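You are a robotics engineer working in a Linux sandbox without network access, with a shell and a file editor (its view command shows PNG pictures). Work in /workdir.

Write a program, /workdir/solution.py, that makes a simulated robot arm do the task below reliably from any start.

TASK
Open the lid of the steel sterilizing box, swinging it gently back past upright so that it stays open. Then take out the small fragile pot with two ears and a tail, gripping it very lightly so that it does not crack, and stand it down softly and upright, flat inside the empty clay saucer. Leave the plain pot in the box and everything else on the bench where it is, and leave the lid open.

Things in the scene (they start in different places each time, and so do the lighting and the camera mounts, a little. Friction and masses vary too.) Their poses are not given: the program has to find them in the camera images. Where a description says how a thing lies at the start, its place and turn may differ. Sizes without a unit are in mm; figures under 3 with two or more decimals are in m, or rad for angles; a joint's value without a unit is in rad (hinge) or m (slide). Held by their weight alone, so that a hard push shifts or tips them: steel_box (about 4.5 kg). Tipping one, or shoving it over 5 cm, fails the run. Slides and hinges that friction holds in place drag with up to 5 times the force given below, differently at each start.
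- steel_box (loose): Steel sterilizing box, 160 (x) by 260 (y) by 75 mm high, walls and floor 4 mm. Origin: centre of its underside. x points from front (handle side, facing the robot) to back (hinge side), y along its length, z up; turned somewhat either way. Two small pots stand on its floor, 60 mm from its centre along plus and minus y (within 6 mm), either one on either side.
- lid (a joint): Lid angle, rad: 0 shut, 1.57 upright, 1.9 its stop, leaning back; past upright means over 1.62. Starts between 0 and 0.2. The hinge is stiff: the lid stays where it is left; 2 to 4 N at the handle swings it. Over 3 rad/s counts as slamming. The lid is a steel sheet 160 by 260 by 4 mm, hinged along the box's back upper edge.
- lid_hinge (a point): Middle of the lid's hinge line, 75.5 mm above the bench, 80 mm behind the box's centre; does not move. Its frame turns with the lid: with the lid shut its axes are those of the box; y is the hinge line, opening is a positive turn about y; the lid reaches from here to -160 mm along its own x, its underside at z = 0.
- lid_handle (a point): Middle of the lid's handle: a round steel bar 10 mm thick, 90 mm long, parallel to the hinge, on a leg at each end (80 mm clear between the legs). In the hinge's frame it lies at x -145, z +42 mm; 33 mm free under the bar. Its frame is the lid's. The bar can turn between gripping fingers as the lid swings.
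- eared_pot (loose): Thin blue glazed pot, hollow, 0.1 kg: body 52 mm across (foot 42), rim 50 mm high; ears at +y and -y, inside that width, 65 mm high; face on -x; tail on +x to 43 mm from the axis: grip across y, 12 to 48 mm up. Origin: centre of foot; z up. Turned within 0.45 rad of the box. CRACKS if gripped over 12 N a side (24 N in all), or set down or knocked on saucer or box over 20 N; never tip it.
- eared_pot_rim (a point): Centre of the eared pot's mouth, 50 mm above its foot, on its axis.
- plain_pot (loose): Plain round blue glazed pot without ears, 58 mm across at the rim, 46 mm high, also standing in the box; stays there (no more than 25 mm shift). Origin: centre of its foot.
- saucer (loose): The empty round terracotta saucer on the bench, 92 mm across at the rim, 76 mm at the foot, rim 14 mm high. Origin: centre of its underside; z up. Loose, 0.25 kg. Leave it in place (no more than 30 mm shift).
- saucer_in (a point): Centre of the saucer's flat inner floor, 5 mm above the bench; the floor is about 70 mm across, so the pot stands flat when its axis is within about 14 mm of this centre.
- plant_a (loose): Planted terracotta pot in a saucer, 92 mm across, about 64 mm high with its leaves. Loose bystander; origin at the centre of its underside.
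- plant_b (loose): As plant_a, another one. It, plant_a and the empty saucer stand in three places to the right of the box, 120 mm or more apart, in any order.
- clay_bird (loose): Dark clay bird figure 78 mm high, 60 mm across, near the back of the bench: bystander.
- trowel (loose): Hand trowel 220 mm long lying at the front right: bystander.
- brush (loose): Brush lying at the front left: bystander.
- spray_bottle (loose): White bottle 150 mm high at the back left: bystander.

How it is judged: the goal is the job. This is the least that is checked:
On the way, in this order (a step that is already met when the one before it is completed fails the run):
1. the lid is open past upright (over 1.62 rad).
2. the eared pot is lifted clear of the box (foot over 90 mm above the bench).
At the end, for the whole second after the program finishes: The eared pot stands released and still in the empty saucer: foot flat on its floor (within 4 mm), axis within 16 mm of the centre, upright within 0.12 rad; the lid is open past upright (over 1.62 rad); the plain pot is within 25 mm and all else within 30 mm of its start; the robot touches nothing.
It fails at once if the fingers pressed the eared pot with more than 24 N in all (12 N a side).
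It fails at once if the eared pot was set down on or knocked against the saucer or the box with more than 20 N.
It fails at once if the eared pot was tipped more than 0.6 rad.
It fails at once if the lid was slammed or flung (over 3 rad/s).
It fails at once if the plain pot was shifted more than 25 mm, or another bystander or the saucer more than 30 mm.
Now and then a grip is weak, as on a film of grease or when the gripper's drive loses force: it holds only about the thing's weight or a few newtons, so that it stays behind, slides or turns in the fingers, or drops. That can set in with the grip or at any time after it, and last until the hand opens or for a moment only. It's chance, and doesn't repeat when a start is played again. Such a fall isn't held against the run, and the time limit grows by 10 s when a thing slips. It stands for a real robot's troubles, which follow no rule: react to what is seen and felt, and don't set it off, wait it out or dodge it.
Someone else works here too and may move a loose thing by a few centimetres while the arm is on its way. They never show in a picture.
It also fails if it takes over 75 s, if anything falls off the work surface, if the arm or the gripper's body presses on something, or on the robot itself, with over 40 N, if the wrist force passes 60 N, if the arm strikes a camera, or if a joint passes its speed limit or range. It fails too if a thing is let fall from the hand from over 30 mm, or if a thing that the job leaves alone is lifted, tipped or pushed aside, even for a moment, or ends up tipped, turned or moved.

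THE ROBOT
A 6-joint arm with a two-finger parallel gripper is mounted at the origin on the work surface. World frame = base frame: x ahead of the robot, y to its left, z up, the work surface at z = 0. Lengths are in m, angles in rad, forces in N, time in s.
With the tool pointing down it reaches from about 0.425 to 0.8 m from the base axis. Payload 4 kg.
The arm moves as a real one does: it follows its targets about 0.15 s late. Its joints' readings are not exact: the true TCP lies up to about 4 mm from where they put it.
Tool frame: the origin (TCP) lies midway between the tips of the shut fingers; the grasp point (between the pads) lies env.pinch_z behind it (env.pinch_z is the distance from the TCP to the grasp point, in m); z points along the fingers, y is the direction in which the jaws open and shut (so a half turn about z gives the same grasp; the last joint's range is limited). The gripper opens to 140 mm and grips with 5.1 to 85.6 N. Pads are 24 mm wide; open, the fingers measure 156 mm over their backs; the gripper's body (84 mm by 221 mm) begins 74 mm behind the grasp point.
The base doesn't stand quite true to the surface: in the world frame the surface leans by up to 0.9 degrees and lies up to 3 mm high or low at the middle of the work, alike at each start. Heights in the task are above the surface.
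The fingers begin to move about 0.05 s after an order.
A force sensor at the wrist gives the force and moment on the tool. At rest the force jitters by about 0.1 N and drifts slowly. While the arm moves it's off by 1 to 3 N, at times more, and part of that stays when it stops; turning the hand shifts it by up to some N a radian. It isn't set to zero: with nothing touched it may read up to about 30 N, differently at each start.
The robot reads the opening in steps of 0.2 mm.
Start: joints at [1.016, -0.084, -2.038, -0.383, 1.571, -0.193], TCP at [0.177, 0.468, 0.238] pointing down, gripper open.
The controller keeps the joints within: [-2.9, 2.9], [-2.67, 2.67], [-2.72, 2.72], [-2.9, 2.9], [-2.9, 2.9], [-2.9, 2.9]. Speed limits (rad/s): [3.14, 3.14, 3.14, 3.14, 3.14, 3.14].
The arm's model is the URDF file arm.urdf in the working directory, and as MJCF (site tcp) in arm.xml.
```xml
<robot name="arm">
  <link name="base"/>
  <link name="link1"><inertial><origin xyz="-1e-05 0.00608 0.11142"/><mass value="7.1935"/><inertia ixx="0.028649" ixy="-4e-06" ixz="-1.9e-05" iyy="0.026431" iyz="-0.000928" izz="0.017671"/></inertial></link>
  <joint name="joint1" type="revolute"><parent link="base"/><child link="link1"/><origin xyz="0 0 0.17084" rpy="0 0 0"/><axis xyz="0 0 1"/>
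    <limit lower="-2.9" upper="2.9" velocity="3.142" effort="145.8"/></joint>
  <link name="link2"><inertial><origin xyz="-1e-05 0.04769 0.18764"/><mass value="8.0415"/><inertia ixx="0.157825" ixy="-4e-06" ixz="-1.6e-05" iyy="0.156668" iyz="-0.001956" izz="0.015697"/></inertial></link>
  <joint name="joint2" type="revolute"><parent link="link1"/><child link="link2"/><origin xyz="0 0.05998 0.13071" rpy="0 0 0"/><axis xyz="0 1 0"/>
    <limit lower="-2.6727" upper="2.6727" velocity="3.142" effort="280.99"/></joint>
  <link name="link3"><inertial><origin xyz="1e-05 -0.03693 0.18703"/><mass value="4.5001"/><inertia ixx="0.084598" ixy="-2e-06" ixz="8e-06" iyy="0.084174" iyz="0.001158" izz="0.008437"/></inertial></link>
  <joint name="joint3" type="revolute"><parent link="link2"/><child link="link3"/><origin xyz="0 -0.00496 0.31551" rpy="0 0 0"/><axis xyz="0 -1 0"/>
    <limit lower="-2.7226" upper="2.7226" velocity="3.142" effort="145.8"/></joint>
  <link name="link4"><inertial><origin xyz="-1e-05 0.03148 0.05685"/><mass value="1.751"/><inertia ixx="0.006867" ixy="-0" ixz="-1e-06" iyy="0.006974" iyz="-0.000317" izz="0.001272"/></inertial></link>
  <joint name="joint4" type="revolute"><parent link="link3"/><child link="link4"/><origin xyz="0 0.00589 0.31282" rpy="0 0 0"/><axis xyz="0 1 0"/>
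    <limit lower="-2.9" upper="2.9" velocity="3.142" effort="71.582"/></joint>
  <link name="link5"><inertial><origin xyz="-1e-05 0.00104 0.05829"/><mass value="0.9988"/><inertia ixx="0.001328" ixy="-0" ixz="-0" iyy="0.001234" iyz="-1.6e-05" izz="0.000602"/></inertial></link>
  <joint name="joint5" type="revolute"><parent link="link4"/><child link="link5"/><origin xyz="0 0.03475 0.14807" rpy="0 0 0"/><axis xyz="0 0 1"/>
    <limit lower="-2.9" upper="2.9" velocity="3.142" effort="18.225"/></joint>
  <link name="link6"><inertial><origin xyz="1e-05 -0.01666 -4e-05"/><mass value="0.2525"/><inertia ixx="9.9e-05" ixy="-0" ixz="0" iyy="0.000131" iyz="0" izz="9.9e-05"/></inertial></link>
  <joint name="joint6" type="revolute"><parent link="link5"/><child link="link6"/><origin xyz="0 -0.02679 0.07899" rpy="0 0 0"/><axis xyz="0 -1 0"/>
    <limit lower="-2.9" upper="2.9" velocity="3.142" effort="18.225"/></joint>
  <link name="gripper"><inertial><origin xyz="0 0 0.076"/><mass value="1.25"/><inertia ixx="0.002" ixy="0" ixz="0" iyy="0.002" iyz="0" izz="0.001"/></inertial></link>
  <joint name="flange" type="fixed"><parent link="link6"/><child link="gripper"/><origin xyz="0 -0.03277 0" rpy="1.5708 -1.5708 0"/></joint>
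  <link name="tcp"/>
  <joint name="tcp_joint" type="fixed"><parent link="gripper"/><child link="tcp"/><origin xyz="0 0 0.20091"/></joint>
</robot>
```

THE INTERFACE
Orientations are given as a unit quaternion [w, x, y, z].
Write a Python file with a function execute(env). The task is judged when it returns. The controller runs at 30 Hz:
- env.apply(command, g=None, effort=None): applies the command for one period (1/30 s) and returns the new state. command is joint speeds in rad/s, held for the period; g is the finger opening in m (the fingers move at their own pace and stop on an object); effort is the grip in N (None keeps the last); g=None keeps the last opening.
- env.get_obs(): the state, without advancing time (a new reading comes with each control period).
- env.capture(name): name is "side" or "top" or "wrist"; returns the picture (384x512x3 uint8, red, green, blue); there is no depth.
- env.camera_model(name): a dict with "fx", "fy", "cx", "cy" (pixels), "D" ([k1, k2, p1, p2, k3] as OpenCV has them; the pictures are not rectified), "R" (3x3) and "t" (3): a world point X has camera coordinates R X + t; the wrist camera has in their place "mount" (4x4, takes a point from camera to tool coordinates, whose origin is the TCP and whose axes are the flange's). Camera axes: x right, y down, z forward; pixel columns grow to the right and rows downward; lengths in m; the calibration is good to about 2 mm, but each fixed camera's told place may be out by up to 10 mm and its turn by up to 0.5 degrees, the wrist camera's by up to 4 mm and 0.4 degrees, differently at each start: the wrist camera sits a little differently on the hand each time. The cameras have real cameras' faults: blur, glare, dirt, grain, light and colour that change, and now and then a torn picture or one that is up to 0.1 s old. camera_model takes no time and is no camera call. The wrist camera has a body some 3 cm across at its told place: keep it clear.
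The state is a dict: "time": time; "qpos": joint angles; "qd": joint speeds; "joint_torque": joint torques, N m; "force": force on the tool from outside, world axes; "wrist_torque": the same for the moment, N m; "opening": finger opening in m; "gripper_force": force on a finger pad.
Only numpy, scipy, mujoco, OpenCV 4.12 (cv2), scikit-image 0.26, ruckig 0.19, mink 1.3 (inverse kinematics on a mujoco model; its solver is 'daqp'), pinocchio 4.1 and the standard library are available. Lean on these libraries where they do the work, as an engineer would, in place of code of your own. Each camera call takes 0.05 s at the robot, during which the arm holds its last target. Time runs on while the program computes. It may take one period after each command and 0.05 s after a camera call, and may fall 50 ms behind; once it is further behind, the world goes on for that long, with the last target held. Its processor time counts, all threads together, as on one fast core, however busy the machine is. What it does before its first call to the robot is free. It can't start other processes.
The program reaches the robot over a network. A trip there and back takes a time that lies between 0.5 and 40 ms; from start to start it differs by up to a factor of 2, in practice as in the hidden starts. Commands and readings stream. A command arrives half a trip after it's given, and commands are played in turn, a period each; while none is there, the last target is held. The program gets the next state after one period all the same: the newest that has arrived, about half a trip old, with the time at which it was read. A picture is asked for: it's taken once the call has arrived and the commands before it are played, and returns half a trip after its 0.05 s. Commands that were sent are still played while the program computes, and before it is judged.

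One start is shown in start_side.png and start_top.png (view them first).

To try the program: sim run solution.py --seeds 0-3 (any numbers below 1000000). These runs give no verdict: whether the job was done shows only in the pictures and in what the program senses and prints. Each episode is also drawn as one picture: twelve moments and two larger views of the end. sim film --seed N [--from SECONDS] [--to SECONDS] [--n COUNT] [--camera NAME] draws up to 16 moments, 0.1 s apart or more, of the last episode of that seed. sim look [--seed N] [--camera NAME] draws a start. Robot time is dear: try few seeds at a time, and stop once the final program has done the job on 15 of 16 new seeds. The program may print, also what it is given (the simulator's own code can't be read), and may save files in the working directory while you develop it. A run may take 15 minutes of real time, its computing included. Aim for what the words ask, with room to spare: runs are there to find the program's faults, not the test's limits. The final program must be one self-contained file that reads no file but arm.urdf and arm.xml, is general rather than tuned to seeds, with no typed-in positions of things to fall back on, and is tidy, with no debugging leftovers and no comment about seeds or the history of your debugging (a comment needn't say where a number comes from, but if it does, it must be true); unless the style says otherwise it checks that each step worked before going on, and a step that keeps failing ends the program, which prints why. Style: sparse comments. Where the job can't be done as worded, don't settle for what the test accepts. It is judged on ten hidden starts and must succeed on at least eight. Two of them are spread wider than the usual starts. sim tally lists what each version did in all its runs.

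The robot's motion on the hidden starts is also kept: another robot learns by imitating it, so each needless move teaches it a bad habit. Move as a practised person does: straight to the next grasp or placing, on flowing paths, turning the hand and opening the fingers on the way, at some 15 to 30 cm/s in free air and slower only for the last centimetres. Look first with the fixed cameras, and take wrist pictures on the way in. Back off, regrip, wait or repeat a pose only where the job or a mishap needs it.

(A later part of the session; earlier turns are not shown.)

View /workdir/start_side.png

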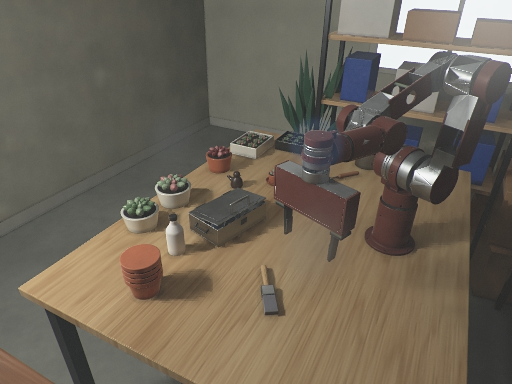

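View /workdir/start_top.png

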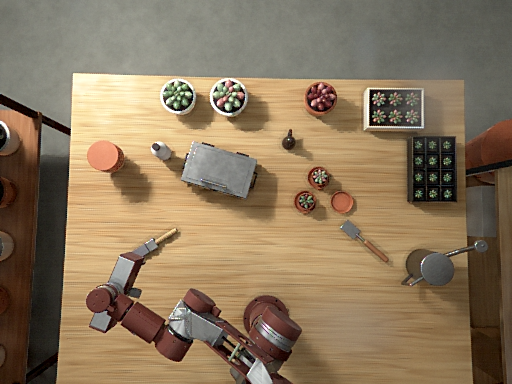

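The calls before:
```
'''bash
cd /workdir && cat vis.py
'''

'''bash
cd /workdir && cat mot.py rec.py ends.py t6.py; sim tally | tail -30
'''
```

```text
import cv2
import numpy as np

BOX_X, BOX_Y, BOX_H = 0.080, 0.130, 0.075
HINGE_Z, LID_LEN, LID_T = 0.0755, 0.160, 0.004
BAR_X, BAR_Z = -0.145, 0.042
POT_R, POT_H, TAIL_Z = 0.026, 0.050, 0.035
SAUCER_R, SAUCER_H, FLOOR_Z = 0.046, 0.014, 0.004
BODY_ROW = 260  # the gripper's body fills the wrist picture from this row down


def rot_z(a):
    c, s = np.cos(a), np.sin(a)
    return np.array([[c, -s, 0], [s, c, 0], [0, 0, 1.0]])


def rot_y(a):
    c, s = np.cos(a), np.sin(a)
    return np.array([[c, 0, s], [0, 1.0, 0], [-s, 0, c]])


def rot_x(a):
    c, s = np.cos(a), np.sin(a)
    return np.array([[1.0, 0, 0], [0, c, -s], [0, s, c]])


class View:
    def __init__(self, image, model, tool=None):
        self.rgb = image.astype(np.float32)
        self.model, self.tool = model, tool
        self.free = np.ones(image.shape[:2], np.float32)
        if tool is None:
            self.R, self.t = np.asarray(model["R"]), np.asarray(model["t"])
        else:
            pose = tool @ np.asarray(model["mount"])
            self.R, self.t = pose[:3, :3].T, -pose[:3, :3].T @ pose[:3, 3]
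            self.free[BODY_ROW:] = 0
        self.eye = -self.R.T @ self.t

    def project(self, points):
        m = self.model
        c = points @ self.R.T + self.t
        depth = np.maximum(c[..., 2], 0.01)
        x, y = c[..., 0] / depth, c[..., 1] / depth
        k1, k2, p1, p2, k3 = m["D"]
        r2 = np.minimum(x * x + y * y, 1.5)
        gain = 1 + r2 * (k1 + r2 * (k2 + r2 * k3))
        u = x * gain + 2 * p1 * x * y + p2 * (r2 + 2 * x * x)
        v = y * gain + 2 * p2 * x * y + p1 * (r2 + 2 * y * y)
        return np.stack([m["fx"] * u + m["cx"], m["fy"] * v + m["cy"]], -1)

    def hide(self, points):
        cv2.fillConvexPoly(self.free, cv2.convexHull(self.project(points).round().astype(np.int32)), 0)

    def hide_fingers(self, opening):
        outline = ((-0.003, 0), (0.010, 0), (-0.003, -0.09), (0.019, -0.09))
        for side in (-1, 1):
            finger = [(x, side * (opening / 2 + y), z, 1) for x in (-0.015, 0.015) for y, z in outline]
            slide = [(x, side * (opening / 2 + y), -0.09, 1) for x in (0, 0.019) for y in (0, 0.07)]
            self.hide(finger @ self.tool[:3].T)
            self.hide(slide @ self.tool[:3].T)

    def sample(self, pixels):
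        pixels = pixels.astype(np.float32)
        return (cv2.remap(self.rgb, pixels, None, cv2.INTER_LINEAR, borderMode=cv2.BORDER_REPLICATE),
                cv2.remap(self.free, pixels, None, cv2.INTER_LINEAR) > 0.99)

    def plan(self, centre, half, step):
        """The picture laid on a level plane: rows run along x, columns along y."""
        n = np.arange(-round(half / step), round(half / step) + 1) * step
        x, y = np.meshgrid(centre[0] + n, centre[1] + n, indexing="ij")
        grid = np.stack([x, y, np.full_like(x, centre[2])], -1)
        return (*self.sample(self.project(grid)), grid)


def box_to_world(box, points):
    return np.asarray(points) @ rot_z(box[3]).T + box[:3]


def lid_to_world(box, points):
    return box_to_world(box, np.asarray(points) @ rot_y(box[4]).T + [BOX_X, 0, HINGE_Z])


def warmth(rgb):
    return (rgb[..., 0] - rgb[..., 2]) / (rgb[..., 0] + rgb[..., 2] + 10)


def find_box(views):
    """Rough pose and contrast of the greyest lid-sized rectangle on the bench ahead of the robot."""
    centre, half, step, yaws = np.array([0.55, 0.1, 0.09]), 0.3, 0.008, np.arange(-1, 1.01, 0.1)
    grey = 0
    for view in views:
        rgb, seen, grid = view.plan(centre, half + 0.17, step)
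        warm = warmth(rgb)
        seen &= rgb.min(-1) < 250
        wood = max(np.percentile(warm[seen], 65), 0.05) if seen.any() else 1
        grey = grey + np.clip(1 - 2 * warm / wood, -1, 1) * seen
    x, y = np.mgrid[-25:26, -25:26] * step
    scores = []
    for yaw in yaws:
        u, v = x * np.cos(yaw) + y * np.sin(yaw), y * np.cos(yaw) - x * np.sin(yaw)
        out = np.maximum(abs(u) - BOX_X, abs(v) - BOX_Y)
        lid, border = out < 0, (out > 0) & (out < 0.035)
        scores.append(cv2.filter2D(grey.astype(np.float32), -1, lid / lid.sum() - 0.7 * border / border.sum()))
    scores = np.where(abs(grid - centre).max(-1) > half, -np.inf, scores)
    k, i, j = np.unravel_index(scores.argmax(), scores.shape)
    return np.r_[grid[i, j, :2], 0, yaws[k], 0.1], scores[k, i, j]


def segment(a, b, count):
    """Short pieces (count, 2, 3) of a straight edge."""
    a, b = np.array(a, float), np.array(b, float)
    share = (np.arange(count) + 0.5)[:, None, None] / count + np.array([0, 0.01])[:, None]
    return a + share * (b - a)


def box_edges(box, eye):
    """The edges of box and lid that show from eye, as a function of (x, y, z, yaw, lid angle)."""
    eye = (eye - box[:3]) @ rot_z(box[3])
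    lid_eye = (eye - [BOX_X, 0, HINGE_Z]) @ rot_y(box[4])
    z = LID_T if lid_eye[2] > 0 else 0
    lid = [segment((-LID_LEN, -BOX_Y, z), (-LID_LEN, BOX_Y, z), 26)]
    lid += [segment((-LID_LEN, y, z), (0, y, z), 20) for y in (-BOX_Y, BOX_Y)]
    body = [np.zeros((0, 2, 3))]
    if lid_eye[2] > 0:
        between_hinges = ((-BOX_Y, -0.095, 6), (-0.045, 0.045, 12), (0.095, BOX_Y, 6))
        lid += [segment((0, a, z), (0, b, z), count) for a, b, count in between_hinges]
    sight = lid_eye - [BAR_X, 0, BAR_Z]
    if lid_eye[2] > 0 and np.linalg.norm(sight) > 0.6:
        across = np.array([sight[2], 0, -sight[0]]) / np.hypot(sight[0], sight[2]) * 0.005
        lid += [segment((BAR_X, -0.04, BAR_Z), (BAR_X, 0.04, BAR_Z), 14) + side * across for side in (-1, 1)]
    opened = box[4] > 0.8
    for side in (-1, 1):
        y = side * BOX_Y
        facing = side * eye[1] > BOX_Y + 0.04
        if facing:
            body += [segment((-BOX_X, y, 0), (BOX_X, y, 0), 10)]
            body += [segment((x, y, 0), (x, y, BOX_H), 4) for x in (-BOX_X, BOX_X)]
        if facing or opened:
            body += [segment((-BOX_X, y, BOX_H), (BOX_X * 0.6, y, BOX_H), 12)]
    if opened and lid_eye[2] < 0:
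        body += [segment((BOX_X - 0.001, -BOX_Y, BOX_H), (BOX_X - 0.001, BOX_Y, BOX_H), 14)]
    facing = eye[0] < -BOX_X - 0.04
    if facing:
        body += [segment((-BOX_X, -BOX_Y, 0), (-BOX_X, BOX_Y, 0), 14)]
    if facing or opened:
        body += [segment((-BOX_X, -BOX_Y, BOX_H), (-BOX_X, BOX_Y, BOX_H), 20)]
    lid, body = np.concatenate(lid), np.concatenate(body)
    return lambda p: np.concatenate([lid_to_world(p, lid), box_to_world(p, body)])


def edge_profiles(view, shape, state, spread):
    """Edge strength across each visible model edge, and how far each parameter shifts that edge."""
    pixels = view.project(shape(state))
    at, along = pixels[:, 0], pixels[:, 1] - pixels[:, 0]
    along /= np.linalg.norm(along, axis=1, keepdims=True) + 1e-9
    normal = along[:, ::-1] * [1, -1]
    shift = np.stack([((view.project(shape(state + d)[:, 0]) - at) * normal).sum(1) / 1e-4
                      for d in np.eye(len(state)) * 1e-4], 1)
    reach = int(np.clip(3 * np.linalg.norm(shift * spread, axis=1).max() + 3, 5, 50))
    line = at[:, None] + np.arange(-reach - 1, reach + 2)[:, None] * normal[:, None]
    samples = [view.sample(line + k * along[:, None]) for k in (-1.5, 0, 1.5)]
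    colour = np.log(sum(rgb for rgb, _ in samples) / 3 + 10)
    free = samples[1][1]
    change = colour[:, 2:] - colour[:, :-2]
    size = np.hypot(change.mean(-1), 2.5 * (change[..., 0] - change[..., 2]))
    strength = size / (size + 0.15) * (free[:, 2:] & free[:, :-2])
    keep = free[:, reach + 1]
    return strength[keep], shift[keep]


def fit_edges(view, edges, guess, spread, prior=None):
    """Fit a wire model by random search, then robust least squares. Also returns the share of its edges found."""
    rng = np.random.default_rng(0)
    state, spread = np.array(guess, float), np.array(spread, float)
    prior = spread if prior is None else np.array(prior, float)
    for scale in (1.0, 0.25):
        strength, shift = edge_profiles(view, edges(state, view.eye), state, spread * scale)
        count, width = strength.shape
        if count < 8:
            return state, 0.0
        best, cov = np.zeros(len(state)), np.diag((spread * scale) ** 2)
        for draws, blur in ((1500, 1.5), (500, 1.0), (300, 0.7), (300, 0.5)):
            tries = best + rng.standard_normal((draws, len(state))) @ np.linalg.cholesky(cov).T
            tries[0] = best
            table = cv2.GaussianBlur(strength, (9, 1), blur * max(scale, 0.6))
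            index = np.clip(tries @ shift.T + width / 2, 0, width - 1).astype(np.int32)
            score = table.ravel()[index + np.arange(count) * width].mean(1)
            score -= 0.005 * (((state + tries - guess) / prior) ** 2).sum(1)
            elite = tries[np.argsort(-score)[:20]]
            best = elite[0]
            cov = 0.7 * (elite - best).T @ (elite - best) / len(elite) + np.diag((spread * 0.01) ** 2)
        state = state + best
    for _ in range(2):
        strength, shift = edge_profiles(view, edges(state, view.eye), state, spread * 0)
        rows = np.arange(len(strength))
        peak = (strength[:, 3:8] - 0.02 * np.arange(-2, 3) ** 2).argmax(1) + 3
        left, top, right = (strength[rows, peak + k] for k in (-1, 0, 1))
        offset = peak - 5 + np.clip((left - right) / (2 * np.minimum(left + right - 2 * top, -1e-3)), -1, 1)
        found = (top > 0.3) & (top >= np.maximum(left, right))
        change = np.zeros(len(state))
        for _ in range(4):
            weight = found * top / (1 + ((offset - shift @ change) / 0.6) ** 2) / 2
            change = np.linalg.solve(shift.T * weight @ shift + np.diag(prior ** -2),
                                     shift.T * weight @ offset + (guess - state) / prior ** 2)
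        state = state + change
    return state, np.sum(found & (abs(offset - shift @ change) < 1)) / max(len(found), 40)


def refit_box(view, box, angle_spread=0.03):
    """Fit the box near its last known place, and farther off if it has been moved."""
    best, quality = box, 0.0
    for dx, dy in ((0, 0), (1, 1), (1, -1), (-1, 1), (-1, -1)):
        guess = box + [0.025 * dx, 0.025 * dy, 0, 0, 0]
        fit, found = fit_edges(view, box_edges, guess, [0.012, 0.012, 0.003, 0.04, angle_spread],
                               [0.1, 0.1, 0.004, 0.3, 1.3 * angle_spread])
        if found > quality + 0.03:
            best, quality = fit, found
        if quality > 0.82:
            break
    return best, quality


def blueness(rgb):
    return -warmth(rgb)


def brightness(rgb):
    return np.log(rgb.sum(-1) + 30)


def redness(rgb):
    return (rgb[..., 0] - rgb[..., 1]) / (rgb[..., 0] + rgb[..., 1] + 10)


def find_discs(view, tint, centre, half, radius, count, allowed=None):
    """Centres and contrast of the discs of a tint that stand out most on a level plane."""
    step = radius / 8
    rgb, seen, grid = view.plan(centre, half + 1.6 * radius, step)
    value, seen = (tint(rgb) * seen).astype(np.float32), seen.astype(np.float32)
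    r = np.hypot(*np.mgrid[-13:14, -13:14]) / 8
    means, shares = [], []
    for zone in (r < 0.55, (r >= 0.55) & (r < 0.9), (r > 1.2) & (r < 1.6)):
        shares.append(cv2.filter2D(seen, -1, zone / zone.sum()))
        means.append(cv2.filter2D(value, -1, zone / zone.sum()) / np.maximum(shares[-1], 0.05))
    score = np.minimum(means[0], means[1]) + 0.5 * (means[1] - means[2]) - means[2]
    score[(np.min(shares, 0) < 0.3) | (abs(grid[..., :2] - centre[:2]).max(-1) > half)] = -1
    if allowed is not None:
        score[~allowed(grid)] = -1
    found = []
    for _ in range(count):
        at = np.unravel_index(score.argmax(), score.shape)
        found.append((grid[at], score[at] / 1.5))
        score[np.linalg.norm(grid - grid[at], axis=-1) < 1.9 * radius] = -1
    return found


def polar(view, tint, centre, angles, radii):
    rays = np.stack([np.cos(angles), np.sin(angles), 0 * angles], 1)
    rgb, seen = view.sample(view.project(centre + rays[:, None] * radii[:, None]))
    return tint(rgb), seen


def fit_rim(view, tint, centre, radius):
    """Centre and radius of a level circle bounding a tint, and the share of it that was seen."""
    angles = np.linspace(0, 2 * np.pi, 60, endpoint=False)
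    design = np.stack([np.cos(angles), np.sin(angles), np.ones(60)], 1)
    centre, fitted, rows = np.array(centre), radius, np.arange(60)
    for reach in (0.35, 0.25, 0.15):
        radii = fitted * (1 + np.linspace(-reach, reach, 31))
        value, seen = polar(view, tint, centre, angles, radii)
        fall = -np.gradient(cv2.GaussianBlur(value, (0, 0), 0.8 / reach, sigmaY=0.5), axis=1)
        peak = fall.argmax(1)
        good = seen[:, 5:26].all(1) & seen[rows, peak] & (peak > 1) & (peak < 29)
        if good.sum() < 10:
            return centre, fitted, 0.0
        good &= fall[rows, peak] > 0.3 * np.median(fall[rows, peak][good])
        offset, change = radii[peak] - fitted, np.zeros(3)
        stiff = np.diag([0.01, 0.01, 0.3 if good.sum() > 30 else 5])
        for scale in (0.15, 0.08, 0.05, 0.04):
            weight = good / (1 + ((offset - design @ change) / (scale * radius)) ** 2) ** 2
            change = np.linalg.solve(design.T * weight @ design + stiff,
                                     design.T * weight @ offset + stiff @ [0, 0, radius - fitted])
        centre[:2] += change[:2]
        fitted += change[2]
    return centre, fitted, np.mean(good & (abs(offset - design @ change) < 0.07 * radius))


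def mouth_blueness(view, rim):
    value, seen = polar(view, blueness, rim, np.linspace(0, 2 * np.pi, 16), np.array([0.008, 0.014, 0.019]))
    return np.median(value[seen]) if seen.any() else 0.0


def find_tail(view, foot, heading, span):
    """Direction of the strongest narrow blue spur beside a pot, and its contrast."""
    angles = heading + np.arange(-span - 0.45, span + 0.451, 0.05)
    value, seen = polar(view, blueness, foot + [0, 0, TAIL_Z], angles, np.linspace(0.034, 0.041, 5))
    tint, seen = np.convolve(value.mean(1), np.ones(3) / 3, "same"), seen.all(1)
    spur = (tint[9:-9] - np.maximum(tint[1:-17], tint[17:-1])) * (seen[9:-9] & seen[1:-17] & seen[17:-1])
    return angles[9 + spur.argmax()], spur.max()


def find_ears(view, foot, heading, span):
    """How much brighter two opposite spots in a pot's mouth are than the two between them."""
    angles = heading + np.linspace(-span, span, 9)[:, None] + np.arange(4) * np.pi / 2
    value, seen = polar(view, brightness, foot + [0, 0, POT_H + 0.004], angles.ravel(), np.linspace(0.011, 0.017, 4))
    return (value.mean(1).reshape(9, 4) @ [-0.5, 0.5, -0.5, 0.5]).max() if seen.all() else 0.0


def slide_between(before, after, rim):
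    """How far a held pot, its rim at the tool point rim, has slid down between two wrist pictures."""
    patches = []
    for view, half in ((before, 0.03), (after, 0.048)):
        centre = view.tool[:3] @ np.r_[rim, 1]
        rgb, seen, _ = view.plan(centre, half, 0.001)
        tint = blueness(rgb)
        patches.append(np.where(seen, tint, np.percentile(tint[seen], 25)))
    match = cv2.matchTemplate(patches[1], patches[0], cv2.TM_CCOEFF_NORMED)
    shift = (np.array(np.unravel_index(match.argmax(), match.shape)) - len(match) // 2) * 0.001
    sight = after.eye - centre
    return sight[2] * (shift @ sight[:2]) / (sight[:2] @ sight[:2])
```

```text
import mink
import mujoco
import ruckig
import numpy as np
from scipy.spatial.transform import Rotation

DT = 1 / 30
START_JOINTS = np.array([1.016, -0.084, -2.038, -0.383, 1.571, -0.193])
JOINT_RANGE = np.array([2.85, 2.62, 2.68, 2.85, 2.85, 2.85])
MAX_OPENING, MAX_JOINT_SPEED = 0.14, 2.7
TRAVEL_SPEED, TURN_SPEEDS = 0.27, (1.9, 0.6, 0.6)
BAR_DEPTH, HANDLE_GRIP, HANDLE_GRIP_LIGHT, LID_OPEN = 0.021, 16.0, 11.0, 1.825
GRASP_Z, POT_LEAN, POT_GRIP, POT_GRIP_FIRM = 0.029, 0.12, 5.3, 8.0
HOVER_Z, CARRY_Z, CREEP = 0.092, 0.11, 0.012
DOWN = np.diag([1.0, -1.0, -1.0])


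def hand_rotation(pose):
    return rot_z(pose[3]) @ DOWN @ rot_x(pose[4]) @ rot_y(pose[5])


class Kinematics:
    def __init__(self):
        model = mujoco.MjModel.from_xml_path("arm.xml")
        model.jnt_range[:] = np.c_[-JOINT_RANGE, JOINT_RANGE]
        self.config = mink.Configuration(model)
        self.task = mink.FrameTask("tcp", "site", position_cost=1.0, orientation_cost=0.5, lm_damping=0.3)
        self.limits = [mink.ConfigurationLimit(model)]

    def forward(self, q):
        self.config.update(np.array(q))
        return self.config.get_transform_frame_to_world("tcp", "site").as_matrix()

    def inverse(self, pose, q, rounds=4):
        """Joint angles near q for a hand pose, and the error that remains."""
        self.config.update(np.array(q))
        self.task.set_target(mink.SE3.from_rotation_and_translation(mink.SO3.from_matrix(hand_rotation(pose)), pose[:3]))
        for _ in range(rounds):
            change = mink.solve_ik(self.config, [self.task], 1.0, "daqp", damping=1e-5, limits=self.limits)
            self.config.integrate_inplace(change, 1.0)
            if abs(change).max() < 1e-3:
                break
        return self.config.q, abs(self.task.compute_error(self.config)).max()


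class Axes:
    """Jerk-limited motion of a group of coordinates toward a goal that may change on the way."""

    def __init__(self, position, speed, acceleration, jerk):
        n = len(position)
        self.otg, self.state, self.next = ruckig.Ruckig(n, DT), ruckig.InputParameter(n), ruckig.OutputParameter(n)
        self.state.max_velocity, self.state.max_acceleration, self.state.max_jerk = speed, acceleration, jerk
        self.hold(position)

    @property
    def position(self):
        return np.array(self.state.current_position)

    def hold(self, position):
        self.state.current_position = list(position)
        self.state.current_velocity = self.state.current_acceleration = [0.0] * len(position)
        self.aim(position)
        self.time_left = 0.0

    def aim(self, goal, speed=None, exit_speed=0.0):
        self.goal = np.array(goal, float)
        self.state.target_position, self.state.target_velocity = list(goal), [exit_speed] * len(goal)
        if speed is not None:
            self.state.max_velocity = speed
        self.state.synchronization = ruckig.Synchronization.Phase
        self.time_left = np.inf

    def brake(self):
        self.aim(self.position + 0.3 * np.array(self.state.current_velocity))

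    def step(self):
        if self.time_left == 0 and not any(self.state.target_velocity):
            return
        try:
            self.otg.update(self.state, self.next)
        except ruckig.RuckigError:
            # Ruckig can fail to synchronize moves of next to no length.
            self.state.synchronization = ruckig.Synchronization.No
            self.state.current_velocity = np.round(self.state.current_velocity, 6)
            self.state.current_acceleration = np.round(self.state.current_acceleration, 6)
            self.otg.update(self.state, self.next)
        self.next.pass_to_input(self.state)
        self.time_left = max(self.next.trajectory.duration - self.next.time, 0.0)


class Robot:
    """The hand's pose is (x, y, z, yaw, lean about its x, lean about its y), taken at the TCP."""

    def __init__(self, env, kin):
        self.env, self.kin = env, kin
        self.cameras = {name: env.camera_model(name) for name in ("top", "side", "wrist")}
        self.obs = env.get_obs()
        self.q = np.array(self.obs["qpos"])
        # Commands add to the arm's target, which at the start differs a little from its reading.
        if abs(self.q - START_JOINTS).max() < 0.01:
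            self.q = START_JOINTS.copy()
        tool = kin.forward(self.q)
        turn, *lean = Rotation.from_matrix(DOWN @ tool[:3, :3]).as_euler("ZXY")
        self.plane = Axes([*tool[:2, 3], -turn, *lean], [TRAVEL_SPEED, TRAVEL_SPEED, *TURN_SPEEDS],
                          [0.6, 0.6, 5, 2, 2], [3.5, 3.5, 30, 10, 10])
        self.height = Axes([tool[2, 3]], [0.2], [0.6], [4])
        self.opening = self.opening_goal = MAX_OPENING
        self.finger_speed, self.effort = 0.1, None
        self.watch, self.hurry = None, False
        self.forces = [np.array(self.obs["force"])]

    @property
    def pose(self):
        return np.insert(self.plane.position, 2, self.height.position[0])

    @property
    def tool(self):
        return self.kin.forward(self.obs["qpos"])

    def force(self, count=2):
        return np.mean(self.forces[-count:], 0)

    def travel(self, pose):
        way = abs(pose[:2] - self.plane.position[:2]) + 1e-6
        limit = TRAVEL_SPEED * way.max() / np.linalg.norm(way)
        self.plane.aim(np.delete(pose, 2), [limit, limit, *TURN_SPEEDS])

    def level(self, z, speed=0.2, exit_speed=0.0):
        self.height.aim([z], [speed], exit_speed)

    def fingers(self, opening, speed=0.1, effort=None):
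        self.opening_goal, self.finger_speed, self.effort = opening, speed, effort or self.effort

    def open_from_grip(self, opening, speed):
        self.opening = self.obs["opening"]
        self.fingers(opening, speed)

    def halt(self):
        """Stop a descent where the hand is now, taking back what it still lags behind its target."""
        pose, z = self.pose, self.tool[2, 3]
        for height in np.linspace(pose[2], z, int(abs(z - pose[2]) / 0.004) + 2)[1:]:
            self.follow(np.r_[pose[:2], height, pose[3:]])

    def follow(self, pose):
        self.plane.hold(np.delete(pose, 2))
        self.height.hold([pose[2]])
        self.step()

    def step(self):
        for _ in range(1 + self.hurry):
            self.plane.step()
            self.height.step()
        self.hurry = False
        self.opening += np.clip(self.opening_goal - self.opening, -self.finger_speed * DT, self.finger_speed * DT)
        q, _ = self.kin.inverse(self.pose, self.q)
        speed = (q - self.q) / DT
        speed /= max(1, abs(speed).max() / MAX_JOINT_SPEED)
        self.q += speed * DT
        self.obs = self.env.apply(speed, g=float(self.opening), effort=self.effort)
        self.forces.append(np.array(self.obs["force"]))
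        if self.watch:
            self.watch()

    def until(self, done, timeout=6.0):
        for _ in range(round(timeout / DT)):
            if done():
                return True
            self.step()
        return False

    def wait(self, seconds):
        self.until(lambda: False, seconds)

    def look(self, name="wrist", hide_fingers=True):
        if name != "wrist":
            return View(self.env.capture(name), self.cameras[name])
        # The target stands still for two periods per picture: gain one before it and one after.
        if max(self.plane.time_left, self.height.time_left) > DT:
            self.hurry = True
            self.step()
            self.hurry = True
        self.obs = self.env.get_obs()
        view = View(self.env.capture(name), self.cameras[name], self.tool)
        if hide_fingers:
            view.hide_fingers(self.obs["opening"])
        return view


class _Rec:
    def __init__(s, env): s.e=env; s.pinch_z=env.pinch_z; s.log=[]; s.pics=[]; s.notes=[]
    mode=None; done=False; fake={}
    def get_obs(s): return {**s.e.get_obs(),**s.fake}
    def fault(s,g,effort):
        s.fake={}
        if s.done or not s.mode: return g,effort,{}
        name,t0,t1=s.mode; N=[n for n in s.notes if n[0]==name]
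        if N:
            t=(len(s.log)-N[0][1])/30
            if t>t1 or g>(.02 if name=='swing' else .06) and t>.3: s.done=True
            elif t>=t0:
                g=(.04 if t0<.5 else .07) if name=='swing' else .0535
                if name=='swing' and t0<.5: s.fake={'opening':.009}
                if name=='grip': s.fake={'opening':.0514,'gripper_force':5.}
        return g,effort,s.fake
    def camera_model(s,n): return s.e.camera_model(n)
    def apply(s,c,g=None,effort=None):
        g,effort,fake=s.fault(g,effort)
        o=dict(s.e.apply(c,g=g,effort=effort)); o.update(fake); s.log.append((np.array(c),g,effort,o)); return o
    def capture(s,n):
        a=s.e.get_obs(); im=s.e.capture(n); s.pics.append((n,im,s.e.camera_model(n),a,s.e.get_obs(),len(s.log))); return im
_execute=execute
def execute(env):
    import pickle,traceback
    global _R
    _R=r=_Rec(env)
    r.mode=MODES.get('%06d'%(abs(env.camera_model('top')['t'][0])*1e9%1e6))
    try: _execute(r)
    except Exception: print(traceback.format_exc())
    tag='%06d'%(abs(env.camera_model('top')['t'][0])*1e9%1e6)
    A=np.array([n[2:7] for n in r.notes if n[0]=='arc']+[[0]*5]); m=(A[:,0]>1.1)&(A[:,0]<1.7)
    print('tag',tag,'drag',A[m,2].mean().round(1),'max grip',max(l[3]['gripper_force'] for l in r.log if l[3]['opening']>.04))
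    pickle.dump((r.log,r.pics,r.notes),open(f'data/run_{tag}.pkl','wb'))
np.set_printoptions(precision=4,suppress=True,linewidth=200)
def dbg(*a): print('%.2f'%(_R.log[-1][3]['time'] if _R.log else 0),*[round(float(x),4) if isinstance(x,(float,np.floating)) else x for x in a])
def dbg2(*a): _R.notes.append(('arc',len(_R.log),*a))
def note(n,*a): _R.notes.append((n,len(_R.log),*a))
MODES={}
import sys,re,cv2,numpy as np
F=re.findall(r'seed (\d+) drawn, picture: (\S+)',open('out.txt').read()); T=[]
for s,f in F:
    a=cv2.imread(f); t=np.hstack([a[675+130:675+310,170:410],a[675+90:675+270,600+170:600+470]]); t=cv2.resize(t,None,fx=1.7,fy=1.7,interpolation=cv2.INTER_CUBIC); cv2.putText(t,s,(5,25),0,.9,(0,0,255),2); T.append(t)
if len(T)%2: T.append(T[0]*0)
cv2.imwrite('m.png',np.vstack([np.hstack(T[i:i+2]) for i in range(0,len(T),2)]))
import pickle,sys,numpy as np
np.set_printoptions(precision=1,suppress=True)
for tag in sys.argv[1:]:
    log,pics,notes=pickle.load(open(f'data/run_{tag}.pkl','rb')); print(tag)
    for n in [n for n in notes if n[0]=='arc'][::3]: print('%.2f %.2f Ft %.1f Fin %.1f want %.1f'%n[2:7],n[7]*1000,round(n[8]*1000,1),*n[9:])
version 1, probe.py: 1 runs, on seeds 0; peak wrist force 0 N, highest fall 0 mm, largest shift of a thing to be left alone 0 mm
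version 2, probe.py: 12 runs, on seeds 0-11; peak wrist force 0 N, highest fall 0 mm, largest shift of a thing to be left alone 0 mm
version 3, dev.py: 4 runs, on seeds 0-1,8,11; peak wrist force 4 N, highest fall 0 mm, largest shift of a thing to be left alone 0 mm
version 4, dev.py: 3 runs, on seeds 0-1,8; peak wrist force 21 N, highest fall 0 mm, largest shift of a thing to be left alone 31 mm
version 5, dev.py: 2 runs, on seeds 0,9; peak wrist force 17 N, highest fall 0 mm, largest shift of a thing to be left alone 2 mm
version 6, dev.py: 6 runs, on seeds 2-7; peak wrist force 16 N, highest fall 0 mm, largest shift of a thing to be left alone 1 mm
version 7, dev.py: 6 runs, on seeds 10-15; peak wrist force 16 N, highest fall 0 mm, largest shift of a thing to be left alone 3 mm
version 8, dev.py: 4 runs, on seeds 1,8,13,15; peak wrist force 24 N, highest fall 76 mm, largest shift of a thing to be left alone 5 mm
version 9, dev.py: 4 runs, on seeds 1,7,15-16; peak wrist force 18 N, highest fall 59 mm, largest shift of a thing to be left alone 420 mm
version 10, dev.py: 3 runs, on seeds 1,7,15; peak wrist force 19 N, highest fall 59 mm, largest shift of a thing to be left alone 10 mm
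version 11, solution.py as it stands: 8 runs, on seeds 100-107; peak wrist force 17 N, highest fall 0 mm, largest shift of a thing to be left alone 32 mm
version 12, dev.py: 1 runs, on seeds 101; peak wrist force 13 N, highest fall 0 mm, largest shift of a thing to be left alone 37 mm
```

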